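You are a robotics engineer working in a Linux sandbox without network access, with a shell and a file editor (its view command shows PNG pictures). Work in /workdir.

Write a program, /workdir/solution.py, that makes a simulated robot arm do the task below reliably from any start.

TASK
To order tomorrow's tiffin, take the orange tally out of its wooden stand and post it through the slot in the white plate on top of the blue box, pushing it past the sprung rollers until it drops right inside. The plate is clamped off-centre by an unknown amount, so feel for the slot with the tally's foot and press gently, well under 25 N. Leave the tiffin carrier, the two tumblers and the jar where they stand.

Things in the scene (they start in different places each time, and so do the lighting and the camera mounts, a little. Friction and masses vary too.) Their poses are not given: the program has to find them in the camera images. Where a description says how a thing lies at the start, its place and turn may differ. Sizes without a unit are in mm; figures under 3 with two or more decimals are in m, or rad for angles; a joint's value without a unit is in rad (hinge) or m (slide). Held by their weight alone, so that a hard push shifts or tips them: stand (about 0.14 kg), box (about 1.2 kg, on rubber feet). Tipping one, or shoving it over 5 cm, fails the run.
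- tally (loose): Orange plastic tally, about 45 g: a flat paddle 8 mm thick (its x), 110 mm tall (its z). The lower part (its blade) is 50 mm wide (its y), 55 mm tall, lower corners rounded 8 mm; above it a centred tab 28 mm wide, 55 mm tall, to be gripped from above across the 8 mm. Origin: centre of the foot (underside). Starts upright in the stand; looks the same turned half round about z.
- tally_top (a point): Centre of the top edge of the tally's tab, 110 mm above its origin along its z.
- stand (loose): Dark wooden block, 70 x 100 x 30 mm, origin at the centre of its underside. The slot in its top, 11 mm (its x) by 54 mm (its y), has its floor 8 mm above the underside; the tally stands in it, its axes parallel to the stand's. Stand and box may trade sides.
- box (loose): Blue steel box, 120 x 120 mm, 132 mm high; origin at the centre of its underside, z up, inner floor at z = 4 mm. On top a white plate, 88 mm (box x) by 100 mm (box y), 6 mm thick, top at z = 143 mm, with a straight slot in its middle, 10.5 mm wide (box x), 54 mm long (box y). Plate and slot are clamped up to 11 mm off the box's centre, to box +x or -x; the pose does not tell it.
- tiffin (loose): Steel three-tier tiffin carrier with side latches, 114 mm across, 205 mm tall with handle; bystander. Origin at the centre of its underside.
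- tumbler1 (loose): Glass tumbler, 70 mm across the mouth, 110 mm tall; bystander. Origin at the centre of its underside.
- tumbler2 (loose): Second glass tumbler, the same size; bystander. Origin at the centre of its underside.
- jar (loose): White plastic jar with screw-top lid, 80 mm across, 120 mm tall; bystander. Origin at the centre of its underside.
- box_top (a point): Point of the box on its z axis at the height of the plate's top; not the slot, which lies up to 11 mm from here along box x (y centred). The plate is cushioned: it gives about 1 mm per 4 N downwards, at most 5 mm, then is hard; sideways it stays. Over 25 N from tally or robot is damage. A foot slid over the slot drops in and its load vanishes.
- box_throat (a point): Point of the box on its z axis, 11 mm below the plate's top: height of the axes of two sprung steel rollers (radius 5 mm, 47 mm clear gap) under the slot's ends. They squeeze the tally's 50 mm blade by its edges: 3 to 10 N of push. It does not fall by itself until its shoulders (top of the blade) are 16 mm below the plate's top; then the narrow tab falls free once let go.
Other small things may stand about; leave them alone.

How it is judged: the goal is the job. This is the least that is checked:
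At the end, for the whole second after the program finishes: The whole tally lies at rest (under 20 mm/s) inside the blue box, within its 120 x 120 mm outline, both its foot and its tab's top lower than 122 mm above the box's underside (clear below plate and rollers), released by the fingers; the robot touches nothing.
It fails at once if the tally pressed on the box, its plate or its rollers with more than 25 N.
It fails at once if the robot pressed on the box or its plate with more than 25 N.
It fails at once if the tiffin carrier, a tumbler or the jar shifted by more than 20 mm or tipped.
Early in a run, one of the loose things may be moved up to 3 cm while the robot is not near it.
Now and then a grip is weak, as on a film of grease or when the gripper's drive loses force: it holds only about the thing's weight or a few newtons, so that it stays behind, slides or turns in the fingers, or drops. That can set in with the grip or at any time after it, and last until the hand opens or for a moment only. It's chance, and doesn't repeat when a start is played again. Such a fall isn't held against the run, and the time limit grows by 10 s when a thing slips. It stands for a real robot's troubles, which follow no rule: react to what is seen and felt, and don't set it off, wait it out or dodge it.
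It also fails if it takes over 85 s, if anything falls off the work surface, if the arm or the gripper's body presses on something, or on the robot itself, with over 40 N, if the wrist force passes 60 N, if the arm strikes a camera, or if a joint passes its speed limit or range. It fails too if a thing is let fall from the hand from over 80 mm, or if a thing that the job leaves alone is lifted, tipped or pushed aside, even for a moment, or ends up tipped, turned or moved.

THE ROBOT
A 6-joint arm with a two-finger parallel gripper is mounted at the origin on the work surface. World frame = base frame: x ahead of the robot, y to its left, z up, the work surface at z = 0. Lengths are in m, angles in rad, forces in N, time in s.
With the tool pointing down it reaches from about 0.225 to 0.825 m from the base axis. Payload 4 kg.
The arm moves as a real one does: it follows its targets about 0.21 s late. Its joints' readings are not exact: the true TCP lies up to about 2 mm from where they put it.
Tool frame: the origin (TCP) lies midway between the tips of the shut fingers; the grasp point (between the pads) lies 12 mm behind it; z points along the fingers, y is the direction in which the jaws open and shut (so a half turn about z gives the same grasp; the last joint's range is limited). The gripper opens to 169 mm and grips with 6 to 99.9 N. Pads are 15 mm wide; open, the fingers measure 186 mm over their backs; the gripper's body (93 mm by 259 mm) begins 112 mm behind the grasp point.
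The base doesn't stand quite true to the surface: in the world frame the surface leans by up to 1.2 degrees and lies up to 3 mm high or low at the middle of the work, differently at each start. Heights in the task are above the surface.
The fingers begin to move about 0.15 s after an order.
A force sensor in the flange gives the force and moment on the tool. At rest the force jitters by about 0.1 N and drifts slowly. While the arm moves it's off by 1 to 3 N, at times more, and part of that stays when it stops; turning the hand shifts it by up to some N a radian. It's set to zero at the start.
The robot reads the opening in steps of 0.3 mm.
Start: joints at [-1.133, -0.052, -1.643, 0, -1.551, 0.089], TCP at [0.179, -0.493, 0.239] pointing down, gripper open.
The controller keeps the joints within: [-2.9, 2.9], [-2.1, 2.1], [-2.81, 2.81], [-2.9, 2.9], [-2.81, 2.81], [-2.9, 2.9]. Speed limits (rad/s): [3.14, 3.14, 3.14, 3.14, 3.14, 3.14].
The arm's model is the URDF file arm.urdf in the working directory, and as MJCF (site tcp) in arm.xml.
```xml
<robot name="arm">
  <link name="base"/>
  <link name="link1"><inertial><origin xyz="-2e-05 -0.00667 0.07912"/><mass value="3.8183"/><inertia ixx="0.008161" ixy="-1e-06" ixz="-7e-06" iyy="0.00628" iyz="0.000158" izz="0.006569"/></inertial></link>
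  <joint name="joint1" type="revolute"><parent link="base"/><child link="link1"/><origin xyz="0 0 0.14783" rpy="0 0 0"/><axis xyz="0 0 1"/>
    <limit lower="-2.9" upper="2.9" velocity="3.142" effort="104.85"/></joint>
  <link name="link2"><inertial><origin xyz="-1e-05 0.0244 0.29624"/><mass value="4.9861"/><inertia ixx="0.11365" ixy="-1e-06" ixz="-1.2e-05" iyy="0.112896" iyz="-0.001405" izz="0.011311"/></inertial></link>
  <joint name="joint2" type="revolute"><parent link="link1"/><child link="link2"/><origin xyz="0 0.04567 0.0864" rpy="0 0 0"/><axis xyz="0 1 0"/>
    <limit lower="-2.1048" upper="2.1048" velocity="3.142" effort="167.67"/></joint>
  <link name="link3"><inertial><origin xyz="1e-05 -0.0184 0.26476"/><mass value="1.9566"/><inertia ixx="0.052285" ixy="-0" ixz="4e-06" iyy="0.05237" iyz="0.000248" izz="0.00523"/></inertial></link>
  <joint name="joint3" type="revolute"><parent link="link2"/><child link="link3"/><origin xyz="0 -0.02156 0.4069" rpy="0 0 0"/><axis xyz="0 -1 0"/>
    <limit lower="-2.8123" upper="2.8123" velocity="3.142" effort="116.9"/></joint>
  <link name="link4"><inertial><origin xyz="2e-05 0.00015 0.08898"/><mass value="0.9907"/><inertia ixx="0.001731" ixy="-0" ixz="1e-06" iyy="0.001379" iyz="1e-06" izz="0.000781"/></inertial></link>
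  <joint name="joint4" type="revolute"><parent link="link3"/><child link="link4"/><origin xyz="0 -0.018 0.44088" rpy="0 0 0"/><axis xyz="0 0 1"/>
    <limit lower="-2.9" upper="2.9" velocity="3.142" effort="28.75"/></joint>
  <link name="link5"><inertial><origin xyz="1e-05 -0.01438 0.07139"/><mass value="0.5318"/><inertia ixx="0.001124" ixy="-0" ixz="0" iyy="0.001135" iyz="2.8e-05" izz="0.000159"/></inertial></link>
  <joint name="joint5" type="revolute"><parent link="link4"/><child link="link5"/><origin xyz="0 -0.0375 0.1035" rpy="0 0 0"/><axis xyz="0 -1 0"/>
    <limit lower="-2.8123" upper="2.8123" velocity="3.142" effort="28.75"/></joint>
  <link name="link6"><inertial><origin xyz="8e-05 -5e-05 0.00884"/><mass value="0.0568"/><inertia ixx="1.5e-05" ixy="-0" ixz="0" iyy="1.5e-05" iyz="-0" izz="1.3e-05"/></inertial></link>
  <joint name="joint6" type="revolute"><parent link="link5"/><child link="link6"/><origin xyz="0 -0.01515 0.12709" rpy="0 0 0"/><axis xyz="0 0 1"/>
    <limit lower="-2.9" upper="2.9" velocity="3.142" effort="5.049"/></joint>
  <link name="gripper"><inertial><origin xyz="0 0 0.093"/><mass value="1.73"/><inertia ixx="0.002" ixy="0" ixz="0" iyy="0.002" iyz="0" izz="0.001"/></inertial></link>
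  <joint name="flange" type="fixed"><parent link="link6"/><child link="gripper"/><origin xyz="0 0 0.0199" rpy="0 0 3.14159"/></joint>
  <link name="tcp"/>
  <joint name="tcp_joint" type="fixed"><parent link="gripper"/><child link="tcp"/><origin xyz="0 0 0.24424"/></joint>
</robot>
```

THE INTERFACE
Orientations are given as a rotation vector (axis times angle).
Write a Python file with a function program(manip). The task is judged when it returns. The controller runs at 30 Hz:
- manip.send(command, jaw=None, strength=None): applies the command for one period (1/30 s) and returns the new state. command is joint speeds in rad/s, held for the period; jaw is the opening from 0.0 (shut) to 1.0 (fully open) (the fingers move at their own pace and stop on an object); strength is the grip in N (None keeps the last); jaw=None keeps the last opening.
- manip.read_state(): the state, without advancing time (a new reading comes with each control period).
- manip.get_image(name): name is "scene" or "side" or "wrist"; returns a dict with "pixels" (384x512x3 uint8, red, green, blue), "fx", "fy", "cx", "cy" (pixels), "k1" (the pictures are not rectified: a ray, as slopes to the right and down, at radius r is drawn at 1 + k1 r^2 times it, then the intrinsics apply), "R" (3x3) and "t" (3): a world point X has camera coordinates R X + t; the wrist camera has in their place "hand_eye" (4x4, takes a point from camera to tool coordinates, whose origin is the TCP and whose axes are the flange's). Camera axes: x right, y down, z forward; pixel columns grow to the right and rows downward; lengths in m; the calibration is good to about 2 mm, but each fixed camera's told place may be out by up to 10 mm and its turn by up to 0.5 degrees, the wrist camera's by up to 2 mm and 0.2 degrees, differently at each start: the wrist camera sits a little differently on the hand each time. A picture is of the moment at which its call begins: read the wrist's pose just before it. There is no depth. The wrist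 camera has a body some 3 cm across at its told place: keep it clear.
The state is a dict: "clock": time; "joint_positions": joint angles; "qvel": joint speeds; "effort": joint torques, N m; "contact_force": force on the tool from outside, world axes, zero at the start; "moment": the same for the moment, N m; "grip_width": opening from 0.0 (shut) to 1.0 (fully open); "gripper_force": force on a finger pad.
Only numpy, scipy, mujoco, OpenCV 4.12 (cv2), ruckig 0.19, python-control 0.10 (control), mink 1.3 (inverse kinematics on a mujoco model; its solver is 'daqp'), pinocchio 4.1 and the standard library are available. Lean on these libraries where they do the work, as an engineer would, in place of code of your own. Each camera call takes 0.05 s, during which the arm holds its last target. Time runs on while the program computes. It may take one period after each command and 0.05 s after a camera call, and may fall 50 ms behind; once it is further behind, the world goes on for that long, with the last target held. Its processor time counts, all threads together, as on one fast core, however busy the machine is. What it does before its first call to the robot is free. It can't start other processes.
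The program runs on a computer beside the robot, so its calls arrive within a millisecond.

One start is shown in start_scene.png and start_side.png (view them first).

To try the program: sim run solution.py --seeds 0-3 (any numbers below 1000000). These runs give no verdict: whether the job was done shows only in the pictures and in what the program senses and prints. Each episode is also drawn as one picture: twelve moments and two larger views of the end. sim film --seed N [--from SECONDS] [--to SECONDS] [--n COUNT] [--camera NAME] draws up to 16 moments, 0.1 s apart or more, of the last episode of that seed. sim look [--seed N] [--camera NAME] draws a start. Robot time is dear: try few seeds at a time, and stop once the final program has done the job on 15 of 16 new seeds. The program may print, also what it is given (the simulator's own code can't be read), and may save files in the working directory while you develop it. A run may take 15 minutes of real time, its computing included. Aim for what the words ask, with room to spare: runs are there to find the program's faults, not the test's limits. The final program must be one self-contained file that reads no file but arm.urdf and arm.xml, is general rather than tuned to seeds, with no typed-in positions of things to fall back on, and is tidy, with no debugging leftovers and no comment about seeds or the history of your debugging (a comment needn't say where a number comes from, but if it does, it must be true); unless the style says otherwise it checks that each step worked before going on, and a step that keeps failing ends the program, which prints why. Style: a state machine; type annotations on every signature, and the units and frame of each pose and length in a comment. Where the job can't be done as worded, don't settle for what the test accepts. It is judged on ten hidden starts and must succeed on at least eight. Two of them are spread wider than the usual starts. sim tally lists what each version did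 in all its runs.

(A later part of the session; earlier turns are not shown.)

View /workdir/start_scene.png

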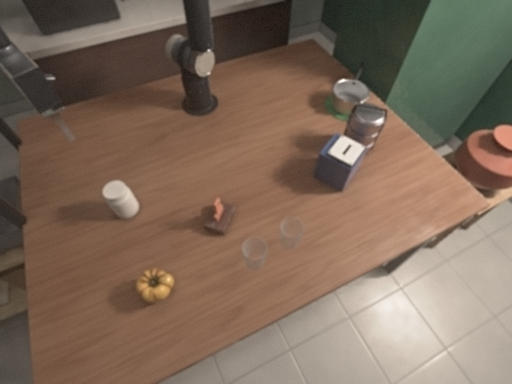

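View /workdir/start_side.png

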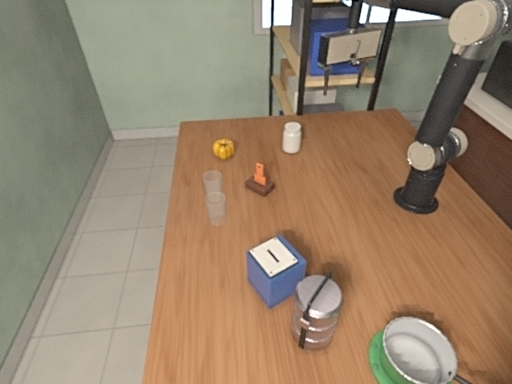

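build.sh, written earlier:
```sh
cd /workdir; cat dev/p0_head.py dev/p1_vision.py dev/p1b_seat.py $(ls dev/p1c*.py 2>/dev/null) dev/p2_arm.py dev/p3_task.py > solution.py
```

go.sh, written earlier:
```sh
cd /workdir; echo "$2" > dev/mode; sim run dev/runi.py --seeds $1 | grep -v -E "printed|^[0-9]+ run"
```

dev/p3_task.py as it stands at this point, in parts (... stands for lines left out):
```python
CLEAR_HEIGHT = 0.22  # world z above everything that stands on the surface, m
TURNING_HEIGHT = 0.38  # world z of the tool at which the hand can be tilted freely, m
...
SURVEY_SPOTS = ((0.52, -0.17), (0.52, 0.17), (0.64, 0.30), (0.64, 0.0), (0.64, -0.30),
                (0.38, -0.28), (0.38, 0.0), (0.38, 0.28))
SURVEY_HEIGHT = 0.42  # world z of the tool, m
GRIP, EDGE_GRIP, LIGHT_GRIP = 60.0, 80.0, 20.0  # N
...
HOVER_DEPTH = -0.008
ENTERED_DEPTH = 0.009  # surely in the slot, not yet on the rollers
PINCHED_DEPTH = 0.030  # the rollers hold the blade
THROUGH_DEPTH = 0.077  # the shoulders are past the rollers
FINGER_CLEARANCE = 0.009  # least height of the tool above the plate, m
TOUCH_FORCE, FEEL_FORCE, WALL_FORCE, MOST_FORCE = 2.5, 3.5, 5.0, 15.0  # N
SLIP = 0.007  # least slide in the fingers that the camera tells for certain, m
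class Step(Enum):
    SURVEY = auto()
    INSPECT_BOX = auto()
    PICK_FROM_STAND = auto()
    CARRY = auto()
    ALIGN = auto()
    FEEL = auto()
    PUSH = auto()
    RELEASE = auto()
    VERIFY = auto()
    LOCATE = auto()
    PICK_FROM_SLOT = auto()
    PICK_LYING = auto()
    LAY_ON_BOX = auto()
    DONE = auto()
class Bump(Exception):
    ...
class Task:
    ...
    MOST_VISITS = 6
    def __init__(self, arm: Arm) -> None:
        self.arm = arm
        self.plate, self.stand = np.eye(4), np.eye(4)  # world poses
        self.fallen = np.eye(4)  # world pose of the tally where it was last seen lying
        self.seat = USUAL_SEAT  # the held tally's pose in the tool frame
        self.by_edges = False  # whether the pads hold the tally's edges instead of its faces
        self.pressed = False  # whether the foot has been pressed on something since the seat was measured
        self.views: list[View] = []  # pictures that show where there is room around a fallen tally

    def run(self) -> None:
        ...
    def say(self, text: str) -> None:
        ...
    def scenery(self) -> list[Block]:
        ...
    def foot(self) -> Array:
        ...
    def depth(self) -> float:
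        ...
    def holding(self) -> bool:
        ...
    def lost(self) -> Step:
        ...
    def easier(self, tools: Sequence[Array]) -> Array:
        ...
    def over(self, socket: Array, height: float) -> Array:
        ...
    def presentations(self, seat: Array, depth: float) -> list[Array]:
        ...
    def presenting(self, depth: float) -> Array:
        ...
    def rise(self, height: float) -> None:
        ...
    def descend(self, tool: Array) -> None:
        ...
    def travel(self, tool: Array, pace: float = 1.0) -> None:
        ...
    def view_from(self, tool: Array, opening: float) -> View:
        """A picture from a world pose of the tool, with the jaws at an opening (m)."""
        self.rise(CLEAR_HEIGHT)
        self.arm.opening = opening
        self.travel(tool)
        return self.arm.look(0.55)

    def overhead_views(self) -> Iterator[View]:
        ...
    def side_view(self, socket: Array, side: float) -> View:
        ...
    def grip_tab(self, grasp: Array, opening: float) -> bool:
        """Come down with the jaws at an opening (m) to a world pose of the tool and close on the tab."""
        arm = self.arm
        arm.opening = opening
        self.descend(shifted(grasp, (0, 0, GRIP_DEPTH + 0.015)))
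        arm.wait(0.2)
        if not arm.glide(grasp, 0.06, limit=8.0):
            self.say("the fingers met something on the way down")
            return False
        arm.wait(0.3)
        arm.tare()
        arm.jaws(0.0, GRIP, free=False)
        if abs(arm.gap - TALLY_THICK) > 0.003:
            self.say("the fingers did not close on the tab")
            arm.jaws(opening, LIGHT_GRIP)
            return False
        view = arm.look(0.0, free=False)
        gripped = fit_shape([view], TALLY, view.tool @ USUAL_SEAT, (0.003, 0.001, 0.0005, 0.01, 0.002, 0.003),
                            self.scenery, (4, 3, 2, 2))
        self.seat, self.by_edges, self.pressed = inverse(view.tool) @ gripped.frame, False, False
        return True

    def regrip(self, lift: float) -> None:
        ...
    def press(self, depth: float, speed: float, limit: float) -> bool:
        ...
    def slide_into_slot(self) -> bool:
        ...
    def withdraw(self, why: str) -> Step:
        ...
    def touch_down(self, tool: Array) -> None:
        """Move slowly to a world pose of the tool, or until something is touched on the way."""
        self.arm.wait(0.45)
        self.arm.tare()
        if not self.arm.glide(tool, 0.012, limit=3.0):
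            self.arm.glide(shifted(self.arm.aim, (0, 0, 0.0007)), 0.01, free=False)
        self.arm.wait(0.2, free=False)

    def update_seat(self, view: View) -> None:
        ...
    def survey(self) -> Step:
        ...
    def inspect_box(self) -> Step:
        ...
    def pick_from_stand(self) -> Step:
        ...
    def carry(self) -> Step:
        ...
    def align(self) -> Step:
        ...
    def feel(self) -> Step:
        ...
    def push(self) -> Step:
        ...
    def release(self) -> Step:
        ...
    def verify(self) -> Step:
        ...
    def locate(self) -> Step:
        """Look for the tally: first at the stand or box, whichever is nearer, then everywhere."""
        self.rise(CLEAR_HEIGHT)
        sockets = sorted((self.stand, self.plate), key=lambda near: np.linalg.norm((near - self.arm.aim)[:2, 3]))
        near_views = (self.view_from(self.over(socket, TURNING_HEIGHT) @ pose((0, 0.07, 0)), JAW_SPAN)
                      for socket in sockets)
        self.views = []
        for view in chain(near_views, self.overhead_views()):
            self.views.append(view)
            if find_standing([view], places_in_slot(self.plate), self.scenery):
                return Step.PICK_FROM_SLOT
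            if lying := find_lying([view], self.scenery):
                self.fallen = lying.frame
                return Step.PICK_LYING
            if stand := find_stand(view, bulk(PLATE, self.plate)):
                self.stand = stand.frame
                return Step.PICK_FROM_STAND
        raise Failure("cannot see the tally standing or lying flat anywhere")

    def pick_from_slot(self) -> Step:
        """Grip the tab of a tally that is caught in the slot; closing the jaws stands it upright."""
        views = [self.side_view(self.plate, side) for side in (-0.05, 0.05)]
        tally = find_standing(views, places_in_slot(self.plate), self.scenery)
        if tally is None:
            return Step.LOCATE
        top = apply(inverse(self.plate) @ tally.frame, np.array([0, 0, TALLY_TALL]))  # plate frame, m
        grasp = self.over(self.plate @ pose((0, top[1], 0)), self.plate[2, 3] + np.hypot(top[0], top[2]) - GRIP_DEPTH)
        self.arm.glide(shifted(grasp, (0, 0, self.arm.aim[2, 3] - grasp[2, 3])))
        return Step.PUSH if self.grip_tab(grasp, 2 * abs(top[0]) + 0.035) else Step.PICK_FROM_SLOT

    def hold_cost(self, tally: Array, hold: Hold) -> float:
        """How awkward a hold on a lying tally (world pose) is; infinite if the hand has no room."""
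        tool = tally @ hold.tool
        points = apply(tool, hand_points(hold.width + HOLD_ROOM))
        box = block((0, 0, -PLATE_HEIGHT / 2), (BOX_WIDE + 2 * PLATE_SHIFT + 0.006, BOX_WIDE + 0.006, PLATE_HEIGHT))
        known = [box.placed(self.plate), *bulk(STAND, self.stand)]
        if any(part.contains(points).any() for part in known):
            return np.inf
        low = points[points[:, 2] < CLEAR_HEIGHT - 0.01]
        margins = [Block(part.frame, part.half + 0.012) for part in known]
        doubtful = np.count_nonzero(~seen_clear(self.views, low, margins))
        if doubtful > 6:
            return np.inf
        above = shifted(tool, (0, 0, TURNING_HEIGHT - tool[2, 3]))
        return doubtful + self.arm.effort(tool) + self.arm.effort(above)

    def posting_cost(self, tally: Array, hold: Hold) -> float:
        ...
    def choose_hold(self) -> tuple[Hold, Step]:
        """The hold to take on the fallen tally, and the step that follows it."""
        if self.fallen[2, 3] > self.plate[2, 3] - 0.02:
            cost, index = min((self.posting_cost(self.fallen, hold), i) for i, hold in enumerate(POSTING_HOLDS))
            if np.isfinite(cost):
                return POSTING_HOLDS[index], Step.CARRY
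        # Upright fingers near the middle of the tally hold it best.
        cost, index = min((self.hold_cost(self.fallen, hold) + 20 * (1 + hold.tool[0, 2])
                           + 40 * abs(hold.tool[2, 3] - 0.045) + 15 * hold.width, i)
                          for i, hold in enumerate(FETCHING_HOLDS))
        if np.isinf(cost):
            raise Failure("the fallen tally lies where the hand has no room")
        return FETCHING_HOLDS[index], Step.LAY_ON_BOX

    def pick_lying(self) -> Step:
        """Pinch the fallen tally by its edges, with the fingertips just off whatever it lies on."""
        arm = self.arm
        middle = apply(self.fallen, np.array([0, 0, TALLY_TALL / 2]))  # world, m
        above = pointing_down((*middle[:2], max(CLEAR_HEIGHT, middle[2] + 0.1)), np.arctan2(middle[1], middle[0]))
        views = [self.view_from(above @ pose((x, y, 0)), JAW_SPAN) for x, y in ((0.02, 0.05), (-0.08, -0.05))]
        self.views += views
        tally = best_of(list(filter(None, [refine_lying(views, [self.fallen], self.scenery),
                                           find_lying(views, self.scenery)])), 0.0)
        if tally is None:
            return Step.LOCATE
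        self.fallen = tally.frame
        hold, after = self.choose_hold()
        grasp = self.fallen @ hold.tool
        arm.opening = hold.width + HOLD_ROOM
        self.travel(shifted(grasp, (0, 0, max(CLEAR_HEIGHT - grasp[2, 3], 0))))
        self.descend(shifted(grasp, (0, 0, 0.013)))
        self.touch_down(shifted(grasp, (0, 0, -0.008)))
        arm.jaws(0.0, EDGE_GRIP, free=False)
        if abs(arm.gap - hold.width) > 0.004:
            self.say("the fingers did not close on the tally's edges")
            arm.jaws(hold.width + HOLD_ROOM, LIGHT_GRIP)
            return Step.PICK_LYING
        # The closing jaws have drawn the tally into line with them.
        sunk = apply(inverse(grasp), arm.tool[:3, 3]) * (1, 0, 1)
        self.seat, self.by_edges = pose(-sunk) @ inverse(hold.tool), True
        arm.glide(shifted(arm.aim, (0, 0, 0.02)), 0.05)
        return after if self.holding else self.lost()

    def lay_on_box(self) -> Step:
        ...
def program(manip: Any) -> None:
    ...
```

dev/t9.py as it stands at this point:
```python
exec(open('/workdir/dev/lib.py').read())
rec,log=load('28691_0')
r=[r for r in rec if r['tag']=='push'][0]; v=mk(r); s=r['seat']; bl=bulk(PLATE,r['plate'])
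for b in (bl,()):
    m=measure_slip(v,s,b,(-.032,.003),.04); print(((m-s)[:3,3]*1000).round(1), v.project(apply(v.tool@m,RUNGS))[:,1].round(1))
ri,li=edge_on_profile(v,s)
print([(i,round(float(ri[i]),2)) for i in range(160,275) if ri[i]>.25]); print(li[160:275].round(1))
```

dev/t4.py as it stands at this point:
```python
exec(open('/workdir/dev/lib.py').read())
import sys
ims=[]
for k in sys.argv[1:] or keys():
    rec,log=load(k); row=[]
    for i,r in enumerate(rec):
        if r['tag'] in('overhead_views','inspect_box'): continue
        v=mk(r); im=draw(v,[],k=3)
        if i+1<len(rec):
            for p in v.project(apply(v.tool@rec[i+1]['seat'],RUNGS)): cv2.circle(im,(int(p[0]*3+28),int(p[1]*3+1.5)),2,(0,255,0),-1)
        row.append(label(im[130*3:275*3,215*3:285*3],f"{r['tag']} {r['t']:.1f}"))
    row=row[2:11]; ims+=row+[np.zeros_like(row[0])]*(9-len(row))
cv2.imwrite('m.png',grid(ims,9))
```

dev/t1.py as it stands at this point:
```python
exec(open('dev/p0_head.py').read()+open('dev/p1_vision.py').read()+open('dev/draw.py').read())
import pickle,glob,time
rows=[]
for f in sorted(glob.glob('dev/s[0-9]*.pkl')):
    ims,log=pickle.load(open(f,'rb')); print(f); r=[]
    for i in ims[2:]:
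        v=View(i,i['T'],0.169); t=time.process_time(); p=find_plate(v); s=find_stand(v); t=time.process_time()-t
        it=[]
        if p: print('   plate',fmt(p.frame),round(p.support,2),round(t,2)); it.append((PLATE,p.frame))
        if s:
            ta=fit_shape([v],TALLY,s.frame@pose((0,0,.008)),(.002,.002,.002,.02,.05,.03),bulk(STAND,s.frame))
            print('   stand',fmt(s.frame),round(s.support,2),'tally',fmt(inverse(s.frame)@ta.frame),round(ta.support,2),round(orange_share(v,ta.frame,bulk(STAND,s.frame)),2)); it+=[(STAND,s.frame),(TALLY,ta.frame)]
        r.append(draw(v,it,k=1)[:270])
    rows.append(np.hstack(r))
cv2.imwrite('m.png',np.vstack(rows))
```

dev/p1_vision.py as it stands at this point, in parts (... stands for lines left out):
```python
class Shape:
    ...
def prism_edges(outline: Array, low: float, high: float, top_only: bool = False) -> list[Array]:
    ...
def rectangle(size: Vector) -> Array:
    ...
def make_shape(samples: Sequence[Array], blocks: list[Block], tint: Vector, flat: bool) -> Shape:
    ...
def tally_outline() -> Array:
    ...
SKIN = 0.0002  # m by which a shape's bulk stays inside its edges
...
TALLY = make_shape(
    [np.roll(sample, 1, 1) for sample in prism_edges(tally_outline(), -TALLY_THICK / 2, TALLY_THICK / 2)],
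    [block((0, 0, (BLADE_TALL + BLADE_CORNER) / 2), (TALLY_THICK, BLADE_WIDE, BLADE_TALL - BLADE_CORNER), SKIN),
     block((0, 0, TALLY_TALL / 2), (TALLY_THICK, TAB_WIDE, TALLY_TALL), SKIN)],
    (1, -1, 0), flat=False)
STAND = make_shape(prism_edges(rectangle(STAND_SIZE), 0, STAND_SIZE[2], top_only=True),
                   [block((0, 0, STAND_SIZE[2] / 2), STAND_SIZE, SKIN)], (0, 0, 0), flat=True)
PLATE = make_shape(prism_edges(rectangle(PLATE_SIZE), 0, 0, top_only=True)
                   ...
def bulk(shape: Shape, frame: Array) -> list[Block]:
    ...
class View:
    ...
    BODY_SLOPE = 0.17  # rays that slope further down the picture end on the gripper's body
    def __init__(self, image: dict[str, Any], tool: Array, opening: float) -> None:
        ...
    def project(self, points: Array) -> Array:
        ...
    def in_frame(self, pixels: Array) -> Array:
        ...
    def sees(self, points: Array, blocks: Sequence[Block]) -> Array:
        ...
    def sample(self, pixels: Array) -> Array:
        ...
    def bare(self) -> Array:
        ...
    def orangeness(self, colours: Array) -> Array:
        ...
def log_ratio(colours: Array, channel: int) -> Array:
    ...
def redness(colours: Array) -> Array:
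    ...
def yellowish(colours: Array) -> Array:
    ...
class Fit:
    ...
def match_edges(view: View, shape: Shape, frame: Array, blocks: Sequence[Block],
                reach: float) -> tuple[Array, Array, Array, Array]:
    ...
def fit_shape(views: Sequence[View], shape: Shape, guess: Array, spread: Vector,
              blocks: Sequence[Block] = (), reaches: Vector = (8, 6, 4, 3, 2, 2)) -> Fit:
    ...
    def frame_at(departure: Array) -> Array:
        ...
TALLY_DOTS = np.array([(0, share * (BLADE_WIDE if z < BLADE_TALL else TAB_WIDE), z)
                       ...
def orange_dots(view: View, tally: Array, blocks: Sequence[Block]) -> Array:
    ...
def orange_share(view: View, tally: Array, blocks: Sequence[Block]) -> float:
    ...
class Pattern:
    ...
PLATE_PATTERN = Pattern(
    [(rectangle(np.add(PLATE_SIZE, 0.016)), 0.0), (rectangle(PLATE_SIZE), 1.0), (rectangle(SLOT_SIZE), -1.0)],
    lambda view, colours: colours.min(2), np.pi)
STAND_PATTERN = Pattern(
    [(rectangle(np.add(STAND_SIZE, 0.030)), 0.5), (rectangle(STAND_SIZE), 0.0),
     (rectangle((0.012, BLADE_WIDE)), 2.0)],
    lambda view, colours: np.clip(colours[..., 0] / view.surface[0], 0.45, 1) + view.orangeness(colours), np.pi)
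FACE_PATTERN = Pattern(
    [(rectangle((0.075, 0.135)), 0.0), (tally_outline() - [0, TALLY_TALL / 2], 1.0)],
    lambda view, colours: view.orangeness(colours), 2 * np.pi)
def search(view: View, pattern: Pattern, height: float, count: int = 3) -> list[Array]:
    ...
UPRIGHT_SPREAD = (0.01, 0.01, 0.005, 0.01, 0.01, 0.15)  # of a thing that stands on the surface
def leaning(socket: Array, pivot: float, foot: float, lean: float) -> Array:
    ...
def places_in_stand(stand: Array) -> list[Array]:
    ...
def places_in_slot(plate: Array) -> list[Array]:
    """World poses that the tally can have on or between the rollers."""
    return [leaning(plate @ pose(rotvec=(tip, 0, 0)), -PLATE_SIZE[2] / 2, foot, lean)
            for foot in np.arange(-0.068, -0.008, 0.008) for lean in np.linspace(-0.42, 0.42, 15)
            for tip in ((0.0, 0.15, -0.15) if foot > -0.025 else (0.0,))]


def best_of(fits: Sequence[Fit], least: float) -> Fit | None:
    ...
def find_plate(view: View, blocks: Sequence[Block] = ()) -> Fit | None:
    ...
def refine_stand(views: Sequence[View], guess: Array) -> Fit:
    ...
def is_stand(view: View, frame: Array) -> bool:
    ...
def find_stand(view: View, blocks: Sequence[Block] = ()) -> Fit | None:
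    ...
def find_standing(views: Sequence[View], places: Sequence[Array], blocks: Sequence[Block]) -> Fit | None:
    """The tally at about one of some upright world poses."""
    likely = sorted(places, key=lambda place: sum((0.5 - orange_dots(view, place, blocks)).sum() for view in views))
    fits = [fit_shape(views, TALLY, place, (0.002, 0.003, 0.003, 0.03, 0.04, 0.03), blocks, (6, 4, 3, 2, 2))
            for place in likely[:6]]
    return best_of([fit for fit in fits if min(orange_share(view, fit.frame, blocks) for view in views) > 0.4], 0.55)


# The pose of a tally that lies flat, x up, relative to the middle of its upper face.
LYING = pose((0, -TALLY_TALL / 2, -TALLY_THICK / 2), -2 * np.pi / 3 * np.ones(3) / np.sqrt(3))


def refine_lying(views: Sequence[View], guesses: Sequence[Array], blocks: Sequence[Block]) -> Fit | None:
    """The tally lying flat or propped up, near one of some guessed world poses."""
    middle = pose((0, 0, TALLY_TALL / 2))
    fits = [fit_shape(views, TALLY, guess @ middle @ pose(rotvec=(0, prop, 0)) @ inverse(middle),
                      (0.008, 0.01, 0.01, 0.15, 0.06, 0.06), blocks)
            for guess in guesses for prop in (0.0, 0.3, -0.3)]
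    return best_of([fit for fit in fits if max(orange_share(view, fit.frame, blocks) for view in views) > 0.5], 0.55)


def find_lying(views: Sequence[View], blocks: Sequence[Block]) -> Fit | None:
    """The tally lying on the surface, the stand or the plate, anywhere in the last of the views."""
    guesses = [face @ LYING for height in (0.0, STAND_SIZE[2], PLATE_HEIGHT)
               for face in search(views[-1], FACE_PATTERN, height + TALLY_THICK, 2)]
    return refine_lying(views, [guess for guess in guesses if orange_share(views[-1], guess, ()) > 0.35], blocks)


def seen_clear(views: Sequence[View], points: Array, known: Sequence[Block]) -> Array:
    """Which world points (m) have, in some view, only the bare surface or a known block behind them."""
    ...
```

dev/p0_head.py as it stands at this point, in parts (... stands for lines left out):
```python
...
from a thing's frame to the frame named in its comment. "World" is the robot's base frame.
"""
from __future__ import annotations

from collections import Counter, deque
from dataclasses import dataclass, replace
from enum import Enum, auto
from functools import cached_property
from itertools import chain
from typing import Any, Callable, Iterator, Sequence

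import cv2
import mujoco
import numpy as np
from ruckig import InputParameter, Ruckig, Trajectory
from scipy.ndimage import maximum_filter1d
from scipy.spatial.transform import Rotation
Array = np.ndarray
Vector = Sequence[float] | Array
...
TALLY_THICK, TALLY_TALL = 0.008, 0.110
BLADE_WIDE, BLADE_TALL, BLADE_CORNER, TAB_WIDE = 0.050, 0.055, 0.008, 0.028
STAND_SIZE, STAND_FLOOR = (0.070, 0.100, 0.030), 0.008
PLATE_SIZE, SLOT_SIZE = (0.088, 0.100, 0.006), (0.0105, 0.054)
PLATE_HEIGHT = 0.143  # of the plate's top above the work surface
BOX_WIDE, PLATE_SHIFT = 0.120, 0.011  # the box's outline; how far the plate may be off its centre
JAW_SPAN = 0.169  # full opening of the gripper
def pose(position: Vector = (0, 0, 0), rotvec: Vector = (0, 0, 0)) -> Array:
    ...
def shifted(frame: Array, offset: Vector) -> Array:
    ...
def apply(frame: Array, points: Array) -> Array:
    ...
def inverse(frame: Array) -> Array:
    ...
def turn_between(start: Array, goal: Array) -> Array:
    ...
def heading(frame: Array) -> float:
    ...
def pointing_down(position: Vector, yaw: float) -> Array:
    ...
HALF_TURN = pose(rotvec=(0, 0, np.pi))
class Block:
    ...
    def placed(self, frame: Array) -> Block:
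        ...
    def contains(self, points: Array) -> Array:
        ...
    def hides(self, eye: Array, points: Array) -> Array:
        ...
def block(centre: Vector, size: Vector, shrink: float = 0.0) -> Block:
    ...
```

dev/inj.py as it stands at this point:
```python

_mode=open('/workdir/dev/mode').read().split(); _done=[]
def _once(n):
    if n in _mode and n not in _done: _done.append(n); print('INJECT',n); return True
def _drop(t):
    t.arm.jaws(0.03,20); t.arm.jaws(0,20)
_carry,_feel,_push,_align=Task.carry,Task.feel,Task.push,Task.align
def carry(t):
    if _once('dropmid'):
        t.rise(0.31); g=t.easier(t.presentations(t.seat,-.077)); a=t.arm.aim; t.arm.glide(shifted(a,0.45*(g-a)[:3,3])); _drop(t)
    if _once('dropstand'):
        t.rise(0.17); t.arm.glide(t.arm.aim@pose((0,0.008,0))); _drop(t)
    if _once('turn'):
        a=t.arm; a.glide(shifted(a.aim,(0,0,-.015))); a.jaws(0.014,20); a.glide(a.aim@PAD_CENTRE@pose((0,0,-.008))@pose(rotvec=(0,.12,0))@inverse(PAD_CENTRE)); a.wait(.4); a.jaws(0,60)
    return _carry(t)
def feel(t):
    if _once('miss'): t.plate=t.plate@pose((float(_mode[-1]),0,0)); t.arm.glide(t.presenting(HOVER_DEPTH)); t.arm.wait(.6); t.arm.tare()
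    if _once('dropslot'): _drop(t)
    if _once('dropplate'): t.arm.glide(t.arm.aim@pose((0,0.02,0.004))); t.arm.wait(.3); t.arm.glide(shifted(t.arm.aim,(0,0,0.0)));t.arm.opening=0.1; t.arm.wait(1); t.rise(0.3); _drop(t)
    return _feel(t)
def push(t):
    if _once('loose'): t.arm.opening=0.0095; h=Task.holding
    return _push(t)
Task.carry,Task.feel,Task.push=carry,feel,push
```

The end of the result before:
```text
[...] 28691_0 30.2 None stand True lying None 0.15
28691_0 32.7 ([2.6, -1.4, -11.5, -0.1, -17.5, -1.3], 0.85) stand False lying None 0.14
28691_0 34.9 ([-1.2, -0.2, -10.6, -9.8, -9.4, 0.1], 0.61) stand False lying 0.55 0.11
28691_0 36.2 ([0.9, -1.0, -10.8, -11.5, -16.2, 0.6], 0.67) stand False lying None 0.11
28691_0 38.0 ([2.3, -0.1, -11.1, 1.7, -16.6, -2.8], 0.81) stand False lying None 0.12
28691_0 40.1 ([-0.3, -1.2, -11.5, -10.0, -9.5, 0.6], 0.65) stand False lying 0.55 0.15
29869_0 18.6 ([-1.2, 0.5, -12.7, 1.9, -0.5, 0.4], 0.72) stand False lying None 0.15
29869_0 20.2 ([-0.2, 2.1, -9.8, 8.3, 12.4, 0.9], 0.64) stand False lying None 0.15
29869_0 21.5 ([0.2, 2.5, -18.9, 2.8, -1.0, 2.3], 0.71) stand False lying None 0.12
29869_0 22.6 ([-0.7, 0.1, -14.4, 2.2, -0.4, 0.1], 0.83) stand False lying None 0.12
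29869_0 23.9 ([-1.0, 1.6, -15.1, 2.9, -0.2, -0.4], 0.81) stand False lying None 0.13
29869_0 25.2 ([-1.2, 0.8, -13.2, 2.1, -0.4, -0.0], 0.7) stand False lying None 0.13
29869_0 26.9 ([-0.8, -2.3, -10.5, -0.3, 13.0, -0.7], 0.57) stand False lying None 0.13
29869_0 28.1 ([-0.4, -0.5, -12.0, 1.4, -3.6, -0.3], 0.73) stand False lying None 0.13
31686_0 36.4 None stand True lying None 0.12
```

```bash
cd /workdir; python3 - <<'E'
s=open('dev/p3_task.py').read()
s=s.replace("""            if stand := find_stand(view, bulk(PLATE, self.plate)):
""","""            stand = find_stand(view, bulk(PLATE, self.plate))
            if stand and find_standing([view], places_in_stand(stand.frame), bulk(STAND, stand.frame)):
""")
open('dev/p3_task.py','w').write(s)
E
sh dev/build.sh; sh dev/go.sh 31 "turn loose"; sh dev/go.sh 32 "dropslot"; sh dev/go.sh 33 "dropmid"; sh dev/go.sh 34 "dropstand";  sh dev/go.sh 35 "dropplate"
```

```text
seed 31: ran (45.63 s, 0.45 s of it while the program computed)
  peaks (forces smoothed over 0.04 s; joint_speed as a share of its limit): {'wrist_N': 4.28, 'joint_speed': 0.62}
      0.1 s  SURVEY
      1.9 s  INSPECT_BOX
      3.6 s  PICK_FROM_STAND
     10.6 s  CARRY
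    INJECT turn
     15.3 s  ALIGN
     16.5 s  weak grip: the foot has moved -12 mm sideways, 8 mm out
     18.4 s  FEEL
     20.4 s  PUSH
    INJECT loose
     22.3 s  weak grip: the fingers slid 8 mm down the tab
     23.8 s  FEEL
     23.8 s  PUSH
     27.1 s  RELEASE
     28.7 s  the rollers still hold the tally
     30.5 s  PUSH
     31.5 s  RELEASE
     33.1 s  the rollers still hold the tally
     35.0 s  PUSH
     36.0 s  RELEASE
     37.6 s  the rollers still hold the tally
     39.4 s  PUSH
     40.5 s  RELEASE
     42.2 s  VERIFY
    The tally is in the box.
    rec 28691_1
seed 31 drawn, picture: /workdir/pics/film_37_31.png
seed 32: ran (47.93 s, 1.7 s of it while the program computed)
  peaks (forces smoothed over 0.04 s; joint_speed as a share of its limit): {'wrist_N': 4.29, 'joint_speed': 0.64}
      0.1 s  SURVEY
      3.6 s  INSPECT_BOX
      5.3 s  PICK_FROM_STAND
     12.4 s  CARRY
     15.3 s  ALIGN
     17.8 s  FEEL
    INJECT dropslot
     19.1 s  the tally is out of the fingers
     19.1 s  LOCATE
     20.2 s  PICK_FROM_SLOT
     22.7 s  LOCATE
     28.6 s  PICK_FROM_SLOT
     31.5 s  LOCATE
     32.8 s  PICK_FROM_SLOT
     35.2 s  LOCATE
     36.5 s  PICK_FROM_SLOT
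     39.0 s  LOCATE
     40.3 s  PICK_FROM_SLOT
     42.7 s  LOCATE
     44.0 s  PICK_FROM_SLOT
    Stopped: step LOCATE keeps failing
    rec 29869_1
seed 32 drawn, picture: /workdir/pics/film_38_32.png
seed 33: ran (66.26 s, 2.08 s of it while the program computed)
  peaks (forces smoothed over 0.04 s; joint_speed as a share of its limit): {'wrist_N': 5.37, 'joint_speed': 0.64}
      0.1 s  SURVEY
      1.9 s  INSPECT_BOX
      3.8 s  PICK_FROM_STAND
     10.8 s  CARRY
    INJECT dropmid
     14.7 s  the tally is out of the fingers
     14.7 s  LOCATE
     15.9 s  PICK_LYING
     26.7 s  LAY_ON_BOX
     34.0 s  PICK_LYING
     46.0 s  CARRY
     50.3 s  ALIGN
     51.8 s  FEEL
     54.2 s  PUSH
     58.0 s  RELEASE
     59.8 s  VERIFY
    The tally is in the box.
    rec 29279_1
seed 33 drawn, picture: /workdir/pics/film_39_33.png
seed 34: ran (29.83 s, 1.42 s of it while the program computed)
  peaks (forces smoothed over 0.04 s; joint_speed as a share of its limit): {'wrist_N': 7.16, 'joint_speed': 0.6}
      0.1 s  SURVEY
      3.5 s  INSPECT_BOX
      5.2 s  PICK_FROM_STAND
     12.4 s  CARRY
    INJECT dropstand
     15.6 s  the tally is out of the fingers
     15.6 s  LOCATE
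     16.6 s  PICK_LYING
     26.9 s  LAY_ON_BOX
    Stopped: there is no room on the box to take a new hold on the tally
    rec 33182_0
seed 34 drawn, picture: /workdir/pics/film_40_34.png
seed 35: stopped at 95.01 s: out of time (95.01 s, 4.56 s of it while the program computed)
  peaks (forces smoothed over 0.04 s; joint_speed as a share of its limit): {'wrist_N': 43.08, 'joint_speed': 0.64}
      0.1 s  SURVEY
      1.9 s  INSPECT_BOX
      3.4 s  PICK_FROM_STAND
     10.7 s  weak grip: the tally stayed 8 mm behind
     12.2 s  PICK_FROM_STAND
     19.6 s  CARRY
     22.7 s  ALIGN
     25.2 s  FEEL
    INJECT dropplate
     29.3 s  the tally is out of the fingers
     29.3 s  LOCATE
     35.1 s  PICK_LYING
     38.2 s  LOCATE
     40.1 s  PICK_LYING
     50.0 s  the fingers did not close on the tally's edges
     50.9 s  PICK_LYING
     61.4 s  LAY_ON_BOX
     69.3 s  PICK_LYING
     82.0 s  CARRY
     87.1 s  ALIGN
     88.7 s  FEEL
     90.5 s  the foot is on the plate: feeling for the slot
    rec 31065_0
seed 35 drawn, picture: /workdir/pics/film_41_35.png
```

```bash
cd /workdir; cat > dev/t9.py <<'E'
exec(open('/workdir/dev/lib.py').read())
rec,log=load('31065_0') if glob.glob('dev/rec/31065_0.pkl') else ([],None)
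if log is not None:
  F=np.linalg.norm(log[:,13:16],axis=1); i=F.argmax()
  for l in log[i-24:i+12:3]: print(l[0].round(2),l[13:16].round(1),(l[16]*1000).round(1),l[17].round(0),(l[18]*1000).round(1))
ims=[]
for k,t0,n in (('29869_1',20,5),('33182_0',15,5),('31065_0',9,15)):
    rec,log=load(k); R=[r for r in rec if r['t']>t0 and r['tag'] not in('align','side_view')]
    if k=='31065_0': R=R[:2]+[r for r in R if r['t']>29]
    row=[label(mk(r).pixels[:280,76:436,::-1].astype(np.uint8),f"{r['tag']} {r['t']:.1f}") for r in R][:n]
    ims+=row+[np.zeros_like(row[0])]*(-len(row)%5)
cv2.imwrite('m.png',grid(ims,5))
rec,log=load('29869_1'); R=[r for r in rec if r['t']>20.3][:2]; vs=[mk(r) for r in R]; p=R[0]['plate']; bl=bulk(PLATE,p)
likely = sorted(places_in_slot(p), key=lambda place: sum((0.5 - orange_dots(view, place, bl)).sum() for view in vs))
for pl in likely[:6]:
    f=fit_shape(vs, TALLY, pl, (0.002, 0.003, 0.003, 0.03, 0.04, 0.03), bl, (6, 4, 3, 2, 2)); print(fmt(inverse(p)@pl),fmt(inverse(p)@f.frame),round(f.support,2),[round(orange_share(v,f.frame,bl),2) for v in vs])
E
python3 dev/t9.py
```

View /workdir/m.png

```text
49.78 [-2.9 -1.7 22. ] 1.8 11.0 223.9
49.88 [-0.7 -0.  21.5] 0.3 11.0 223.6
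49.98 [-0.6  0.  21.4] 0.3 11.0 223.6
50.08 [-0.7 -0.2 21.4] 0.3 11.0 223.6
50.18 [ 3.9  2.5 25.2] 12.5 13.0 223.2
50.28 [ 6.   3.9 30.1] 36.0 15.0 222.4
50.38 [ 7.2  4.3 35. ] 61.0 18.0 221.6
50.48 [ 7.5  5.  37.4] 86.3 19.0 220.7
50.58 [ 8.9  5.  41.8] 111.6 21.0 220.0
50.68 [-6.2  2.8  3.3] 122.6 14.0 226.9
50.78 [ 3.   1.6 20.8] 123.8 11.0 227.0
50.88 [ 5.5  3.1 21.3] 123.8 11.0 227.0
[0.0, 3.0, -19.8, 8.6, 0.0, 0.0] [-0.4, 3.1, -22.5, 9.6, -0.6, 0.8] 0.27 [0.9, 0.91]
[1.0, 3.0, -19.7, 8.6, -3.4, -0.5] [-2.0, 3.8, -22.0, 10.4, -0.3, -0.2] 0.24 [0.86, 0.95]
[0.0, 1.8, -11.9, 8.6, 0.0, 0.0] [-1.2, 3.0, -17.2, 10.1, -0.1, 1.1] 0.26 [0.88, 0.89]
[0.5, 1.8, -11.8, 8.6, -3.4, -0.5] [-2.8, 1.8, -10.4, 10.5, -0.6, -3.2] 0.31 [0.72, 0.94]
[-1.0, 3.0, -19.7, 8.6, 3.4, 0.5] [0.4, 2.9, -19.5, 9.6, 3.5, 0.2] 0.31 [1.0, 0.66]
[-0.5, 1.8, -11.8, 8.6, 3.4, 0.5] [-1.2, -0.3, -5.7, 9.3, 5.6, 1.8] 0.4 [1.0, 0.54]
```

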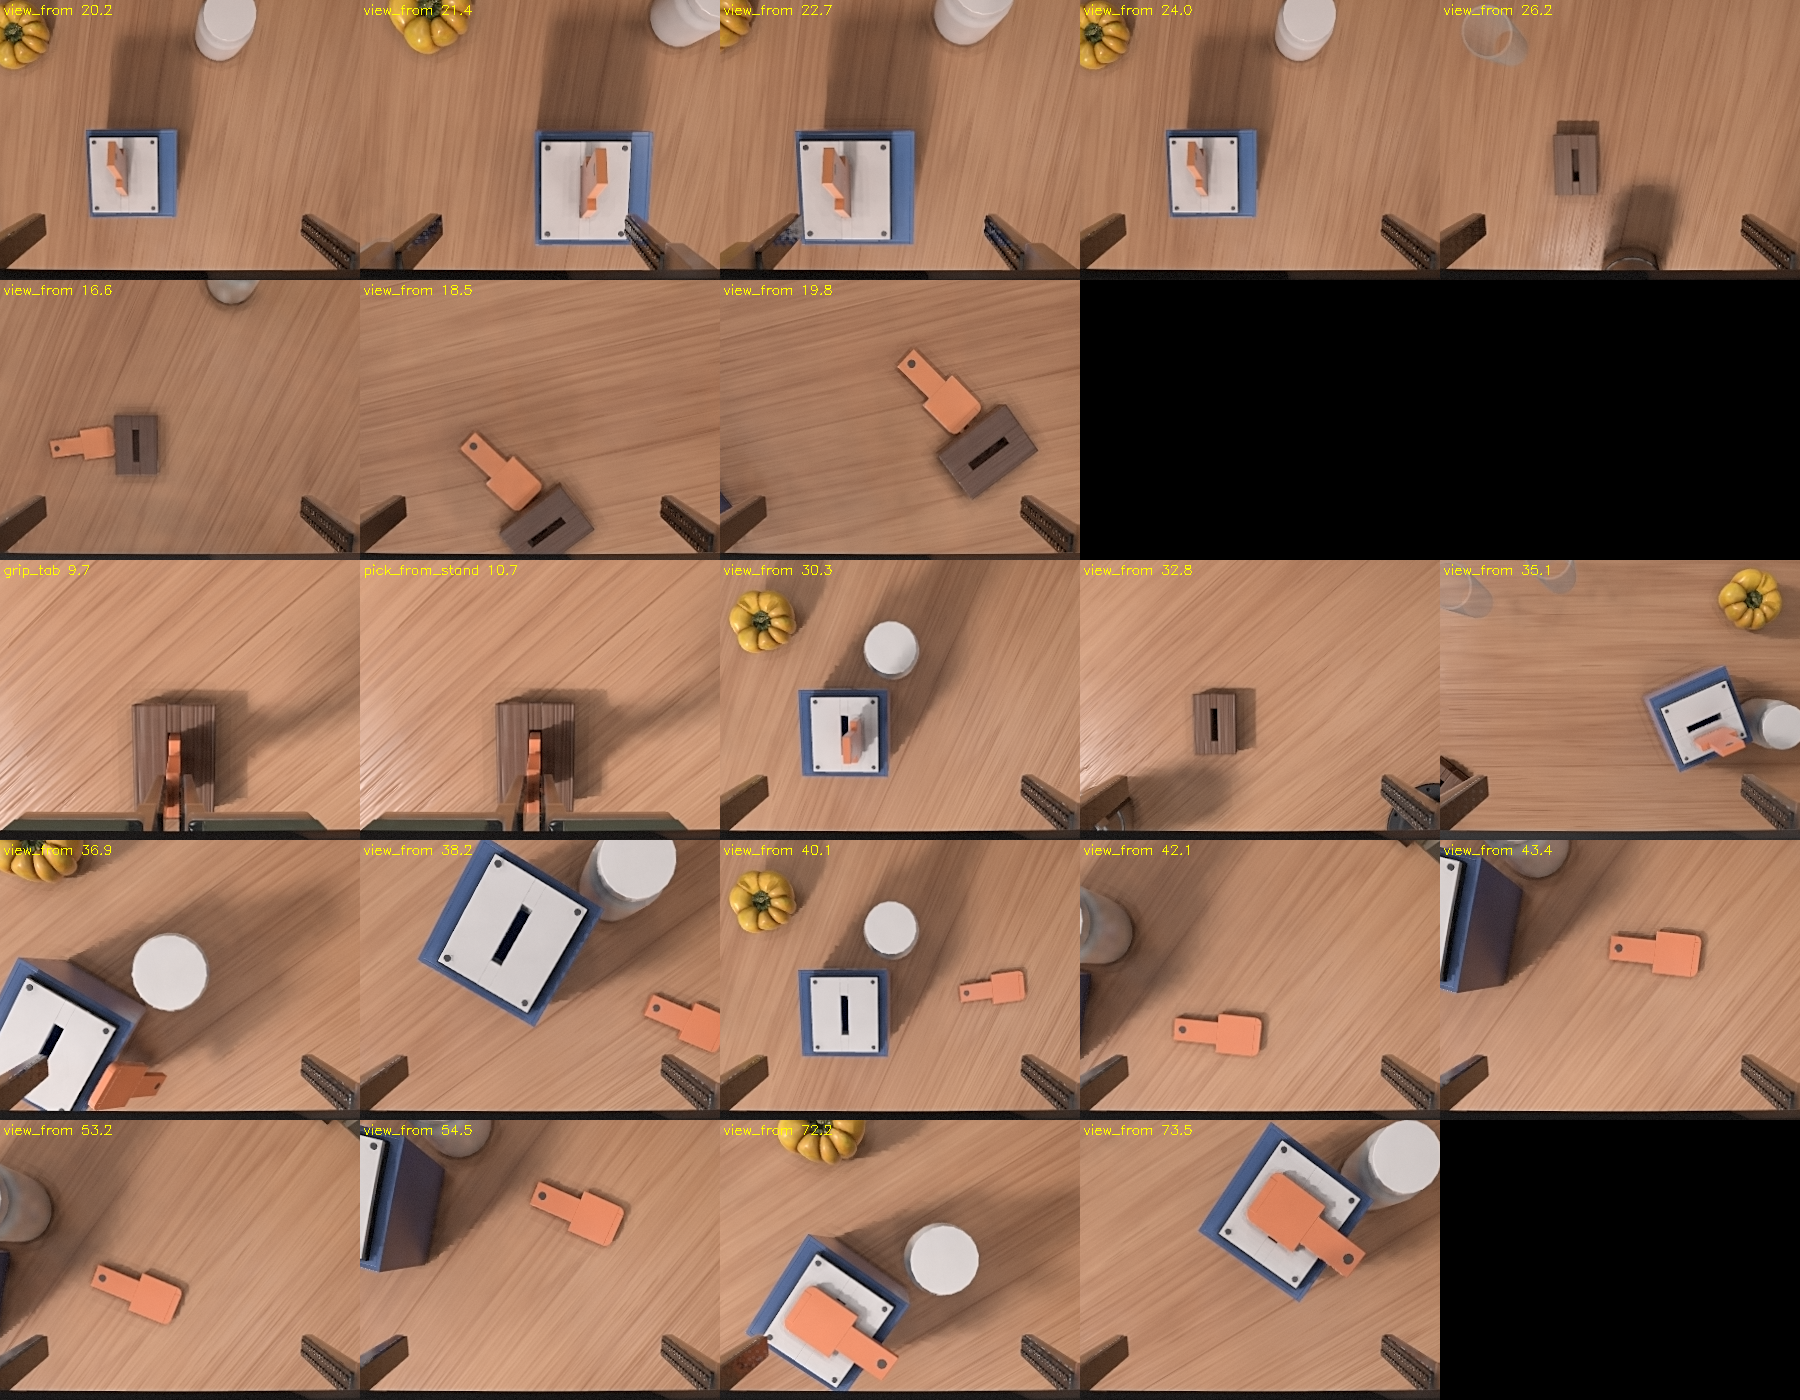

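```bash
cd /workdir; cat > dev/t9.py <<'E'
exec(open('/workdir/dev/lib.py').read())
class M:
    def read_state(s): return dict(joint_positions=np.zeros(6))
a=Arm(M())
rec,log=load('31065_0')
for l in log[(log[:,0]>46.5)&(log[:,0]<50)][::4]:
    T=a.forward(l[1:7]); print(l[0].round(2),l[13:16].round(1),(l[16]*1000).round(1),(T[2,3]*1000).round(1),(a.forward(l[7:13])[2,3]*1000).round(1),T[2,:3].round(3))
for k,tt in (('31065_0',(42,53,72)),('33182_0',(18,)),('29279_1',(17,35))):
  rec,log=load(k)
  for t in tt:
    R=[r for r in rec if r['t']>t][:2]; vs=[mk(r) for r in R]; bl=bulk(PLATE,R[0]['plate'])+bulk(STAND,R[0]['stand'])
    f=find_lying(vs,bl); print(k,t,(f.frame[:3,3]*1000).round(1),f.frame[2,:3].round(3),round(f.support,2),R[0]['plate'][2,3].round(4))
E
python3 dev/t9.py
```

```text
46.52 [-0.7 -0.1 -0.5] 124.1 19.7 16.6 [-0.032 -0.074 -0.997]
46.65 [-0.4 -0.4 -0.2] 124.1 17.6 16.6 [-0.031 -0.074 -0.997]
46.78 [-0.4  0.1  0.4] 124.1 16.9 16.6 [-0.031 -0.074 -0.997]
46.92 [-0.1  0.1  0.1] 124.1 16.6 16.6 [-0.031 -0.074 -0.997]
47.05 [-0.   0.1  0.1] 124.1 16.5 16.3 [-0.032 -0.074 -0.997]
47.18 [-0.2  0.2 -0.1] 124.1 16.2 15.1 [-0.032 -0.074 -0.997]
47.32 [ 0.2  0.  -0.4] 124.1 15.4 13.5 [-0.032 -0.074 -0.997]
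47.45 [ 0.4  0.2 -0.3] 124.1 14.1 11.9 [-0.032 -0.074 -0.997]
47.58 [ 0.5 -0.4 -0.1] 124.1 12.5 10.3 [-0.032 -0.074 -0.997]
47.72 [ 0.5 -0.1 -0.6] 124.1 10.9 8.7 [-0.032 -0.074 -0.997]
47.85 [ 0.6 -0.3 -0.4] 124.1 9.3 7.1 [-0.032 -0.074 -0.997]
47.98 [ 0.6  0.1 -0.6] 124.1 7.7 5.5 [-0.032 -0.073 -0.997]
48.12 [ 0.6  0.4 -0.8] 124.1 6.1 3.9 [-0.032 -0.073 -0.997]
48.25 [ 0.5  0.7 -0.6] 124.1 4.5 2.3 [-0.031 -0.073 -0.997]
48.38 [0.  0.4 1.5] 124.1 3.1 0.7 [-0.032 -0.073 -0.997]
48.52 [0.9 0.8 8.6] 124.1 3.0 3.1 [-0.032 -0.073 -0.997]
48.65 [0.9 0.8 8.6] 124.1 3.0 3.4 [-0.032 -0.073 -0.997]
48.78 [0.8 0.8 8.5] 124.1 3.0 3.7 [-0.032 -0.073 -0.997]
48.92 [0.9 0.9 8.5] 124.1 3.0 3.7 [-0.032 -0.073 -0.997]
49.05 [1.  0.9 8.6] 124.1 3.0 3.7 [-0.032 -0.073 -0.997]
49.18 [1.1 0.9 8.6] 124.1 3.0 3.7 [-0.032 -0.073 -0.997]
49.32 [-2.2 -1.7 -0.8] 104.6 2.7 3.7 [-0.032 -0.072 -0.997]
49.45 [-2.2 -2.  14.8] 72.3 3.6 3.7 [-0.031 -0.072 -0.997]
49.58 [-0.6 -0.6 -0.6] 38.4 4.7 3.7 [-0.026 -0.073 -0.997]
49.72 [-1.4 -0.4 20. ] 6.7 5.5 3.7 [-0.028 -0.067 -0.997]
49.85 [-0.5  0.  21.6] 0.6 6.1 3.7 [-0.028 -0.068 -0.997]
49.98 [-0.6  0.  21.4] 0.3 6.1 3.7 [-0.028 -0.068 -0.997]
31065_0 42 [ 2.808e+02 -4.395e+02  4.000e-01] [ 0.998 -0.03   0.063] 0.9 0.1427
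31065_0 53 [ 291.1 -444.7    1.3] [ 1.    -0.003  0.019] 0.95 0.1427
31065_0 72 [ 560.1 -282.5  143.8] [ 1.    -0.007  0.003] 0.85 0.1427
33182_0 18 [ 437.7 -135.7    1.2] [ 0.997 -0.052  0.053] 1.0 0.1446
29279_1 17 [572.5  25.5   2.7] [0.997 0.051 0.06 ] 0.96 0.1453
29279_1 35 [ 599.3 -197.9  147.9] [ 1.    -0.026 -0.   ] 0.88 0.1453
```

```bash
cd /workdir; python3 - <<'E'
s=open('dev/p1_vision.py').read()
s=s.replace('''    return [leaning(plate @ pose(rotvec=(tip, 0, 0)), -PLATE_SIZE[2] / 2, foot, lean)
            for foot in np.arange(-0.068, -0.008, 0.008) for lean in np.linspace(-0.42, 0.42, 15)
            for tip in ((0.0, 0.15, -0.15) if foot > -0.025 else (0.0,))]''',
'''    pivot = -PLATE_SIZE[2] / 2
    pinched = [leaning(plate, pivot, foot, lean)
               for foot in np.arange(-0.068, -0.02, 0.008) for lean in np.linspace(-0.3, 0.3, 11)]
    resting = [leaning(plate @ pose(rotvec=(tip, 0, 0)), pivot, foot, lean) for foot in (-0.016, -0.009)
               for lean in np.linspace(-0.42, 0.42, 15) for tip in np.linspace(-0.5, 0.5, 11)]
    return pinched + resting''')
s=s.replace('"""World poses that the tally can have on or between the rollers."""','"""World poses that the tally can have between the rollers, or resting on them, where it may tip edgeways."""')
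s=s.replace("for place in likely[:6]]","for place in likely[:10]]")
a=s.index("def refine_lying("); b=s.index("def find_lying(")
s=s[:a]+'''def refine_lying(views: Sequence[View], guesses: Sequence[Array], blocks: Sequence[Block]) -> Fit | None:
    """The tally lying flat or clearly propped up, near one of some guessed flat world poses."""
    middle = pose((0, 0, TALLY_TALL / 2))
    fits = [fit_shape(views, TALLY, guess, (0.008, 0.01, 0.01, 0.15, 0.005, 0.005), blocks) for guess in guesses]
    for guess, prop in product(guesses, ((0, 0.3, 0), (0, -0.3, 0))):
        fit = fit_shape(views, TALLY, guess @ middle @ pose(rotvec=prop) @ inverse(middle),
                        (0.008, 0.01, 0.01, 0.15, 0.06, 0.04), blocks)
        if fit.frame[2, 0] < np.cos(0.17):
            fits.append(Fit(fit.frame, fit.support - 0.05))
    return best_of([fit for fit in fits if max(orange_share(view, fit.frame, blocks) for view in views) > 0.5], 0.6)


'''+s[b:]
open('dev/p1_vision.py','w').write(s)
s=open('dev/p0_head.py').read()
s=s.replace("import chain","import chain, product")
open('dev/p0_head.py','w').write(s)

s=open('dev/p3_task.py').read()
s=s.replace("# pictures that show where there is room around a fallen tally","# pictures from above, which show where there is room for the hand")
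s=s.replace("""        return self.arm.look(0.55)
""","""        self.views.append(self.arm.look(0.55))
        return self.views[-1]
""")
s=s.replace("        self.views = []\n        for view in chain(near_views, self.overhead_views()):\n            self.views.append(view)\n","        for view in chain(near_views, self.overhead_views()):\n").replace("        self.views += views\n","")
s=s.replace("(0, 0, 0.0007)","(0, 0, 0.0012)").replace("15 * hold.width","60 * hold.width")
s=s.replace("""            arm.jaws(hold.width + HOLD_ROOM, LIGHT_GRIP)
""","""            arm.glide(shifted(arm.aim, (0, 0, 0.008)), 0.05, free=False)
            arm.jaws(hold.width + HOLD_ROOM, LIGHT_GRIP)
""")
s=s.replace("""        tally = best_of(list(filter(None, [refine_lying(views, [self.fallen], self.scenery),
                                           find_lying(views, self.scenery)])), 0.0)
""","""        tally = find_lying(views, self.scenery) or find_lying(views[::-1], self.scenery)
""")
s=s.replace("self.descend(shifted(grasp, (0, 0, GRIP_DEPTH + 0.015)))","self.descend(grasp @ pose((0, 0, -GRIP_DEPTH - 0.015)))")
a=s.index("        top = apply(inverse(self.plate) @ tally.frame"); b=s.index("    def hold_cost")
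s=s[:a]+'''        _, _, axis, foot = (inverse(self.plate) @ tally.frame)[:3].T  # in the plate's frame; foot in m
        tip = -np.arctan2(axis[1], axis[2])  # edgeways, rad
        righted = self.plate @ pose((0, *foot[1:]), (tip, 0, 0))
        grasp = self.easier([righted @ turn @ inverse(USUAL_SEAT) for turn in (np.eye(4), HALF_TURN)])
        self.arm.opening = 0.2 * abs(axis[0]) + 0.035
        self.arm.swing(shifted(grasp, (0, 0, self.arm.aim[2, 3] - grasp[2, 3])))
        if not self.grip_tab(grasp, self.arm.opening):
            return Step.PICK_FROM_SLOT
        if abs(tip) < 0.05 or self.depth > 0.022:
            return Step.PUSH
        self.arm.glide(grasp @ pose((0, 0, -0.04)), 0.04, free=False)
        return Step.ALIGN if self.holding else self.lost()

'''+s[b:]
s=s.replace('''"""Grip the tab of a tally that is caught in the slot; closing the jaws stands it upright."""''','''"""Grip the tab of a tally that is caught in the slot. Closing the jaws undoes any lean;
        if it has tipped edgeways it is drawn out and aimed afresh."""''')
open('dev/p3_task.py','w').write(s)
s=open('dev/inj.py').read()
s=s.replace("t.arm.glide(t.arm.aim@pose((0,0.02,0.004))); t.arm.wait(.3); t.arm.glide(shifted(t.arm.aim,(0,0,0.0)));t.arm.opening=0.1; t.arm.wait(1); t.rise(0.3); _drop(t)","t.arm.glide(t.arm.aim@pose((0,0.0,-0.02),(0.25,0,0))); t.arm.wait(.3); t.arm.jaws(.12,20); t.rise(0.3); _drop(t)")
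open('dev/inj.py','w').write(s)
E
sh dev/build.sh; cat > dev/t9.py <<'E'
exec(open('/workdir/dev/lib.py').read())
for k,t0 in (('29869_1',20.3),('29869_0',22),('28691_0',34)):
    rec,log=load(k); R=[r for r in rec if r['t']>t0][:2]; vs=[mk(r) for r in R]; p=R[0]['plate']; bl=bulk(PLATE,p)
    t=time.process_time(); f=find_standing(vs,places_in_slot(p),bl); print(f and (fmt(inverse(p)@f.frame),f.support),time.process_time()-t)
for k,tt in (('31065_0',(42,53,72)),('33182_0',(18,)),('29279_1',(17,35))):
  rec,log=load(k)
  for t in tt:
    R=[r for r in rec if r['t']>t][:2]; vs=[mk(r) for r in R]; bl=bulk(PLATE,R[0]['plate'])+bulk(STAND,R[0]['stand'])
    f=find_lying(vs,bl); print(k,t,(f.frame[:3,3]*1000).round(1),f.frame[2,:3].round(3),round(f.support,2))
E
OMP_NUM_THREADS=1 python3 dev/t9.py;  sh dev/go.sh 32 "dropslot"; sh dev/go.sh 34 "dropstand";  sh dev/go.sh 36 "dropplate"
```

```text
([-0.0, 7.3, -17.5, 23.5, -0.4, -0.3], 0.8218181818181818) 0.46213621399999993
([-1.4, 1.0, -14.4, 2.6, -0.1, -0.2], 0.8048780487804879) 0.5687827809999999
([3.1, -5.0, -15.2, -20.6, -18.9, 1.1], 0.9493087557603687) 0.578718405
31065_0 42 [ 280.7 -439.8    2.2] [ 1.    -0.001  0.001] 0.9
31065_0 53 [ 291.1 -444.8    2.2] [ 1.    -0.001  0.001] 0.95
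31065_0 72 [ 560.2 -282.5  144. ] [ 1.    -0.001  0.   ] 0.85
33182_0 18 [ 437.8 -135.7    3.5] [ 1.    -0.001 -0.   ] 0.94
29279_1 17 [572.6  25.4   5.6] [1.    0.001 0.001] 0.92
29279_1 35 [ 599.3 -198.   148.1] [ 1.    -0.001 -0.   ] 0.83
seed 32: ran (41.09 s, 0.96 s of it while the program computed)
  peaks (forces smoothed over 0.04 s; joint_speed as a share of its limit): {'wrist_N': 4.27, 'joint_speed': 0.32}
      0.1 s  SURVEY
      3.6 s  INSPECT_BOX
      5.3 s  PICK_FROM_STAND
     12.5 s  CARRY
     15.3 s  ALIGN
     17.9 s  FEEL
    INJECT dropslot
     19.1 s  the tally is out of the fingers
     19.1 s  LOCATE
     20.3 s  PICK_FROM_SLOT
     27.5 s  ALIGN
     29.8 s  FEEL
     31.8 s  PUSH
     36.0 s  RELEASE
     37.7 s  VERIFY
    The tally is in the box.
    rec 29869_2
seed 32 drawn, picture: /workdir/pics/film_42_32.png
seed 34: ran (30.47 s, 1.76 s of it while the program computed)
  peaks (forces smoothed over 0.04 s; joint_speed as a share of its limit): {'wrist_N': 14.84, 'joint_speed': 0.6}
      0.1 s  SURVEY
      3.6 s  INSPECT_BOX
      5.3 s  PICK_FROM_STAND
     12.6 s  CARRY
    INJECT dropstand
     15.7 s  the tally is out of the fingers
     15.7 s  LOCATE
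     16.7 s  PICK_LYING
     27.5 s  LAY_ON_BOX
    Stopped: there is no room on the box to take a new hold on the tally
    rec 33182_1
seed 34 drawn, picture: /workdir/pics/film_43_34.png
seed 36: ran (70.51 s, 2.19 s of it while the program computed)
  peaks (forces smoothed over 0.04 s; joint_speed as a share of its limit): {'wrist_N': 9.08, 'joint_speed': 0.63}
      0.1 s  SURVEY
      1.9 s  INSPECT_BOX
      3.6 s  PICK_FROM_STAND
     10.4 s  CARRY
     12.6 s  ALIGN
     15.2 s  FEEL
    INJECT dropplate
     19.1 s  the tally is out of the fingers
     19.1 s  LOCATE
     20.2 s  PICK_LYING
     30.9 s  LAY_ON_BOX
     38.1 s  PICK_LYING
     50.2 s  CARRY
     54.5 s  ALIGN
     56.0 s  FEEL
     58.4 s  PUSH
     62.2 s  RELEASE
     64.0 s  VERIFY
    The tally is in the box.
    rec 29844_0
seed 36 drawn, picture: /workdir/pics/film_44_36.png
```

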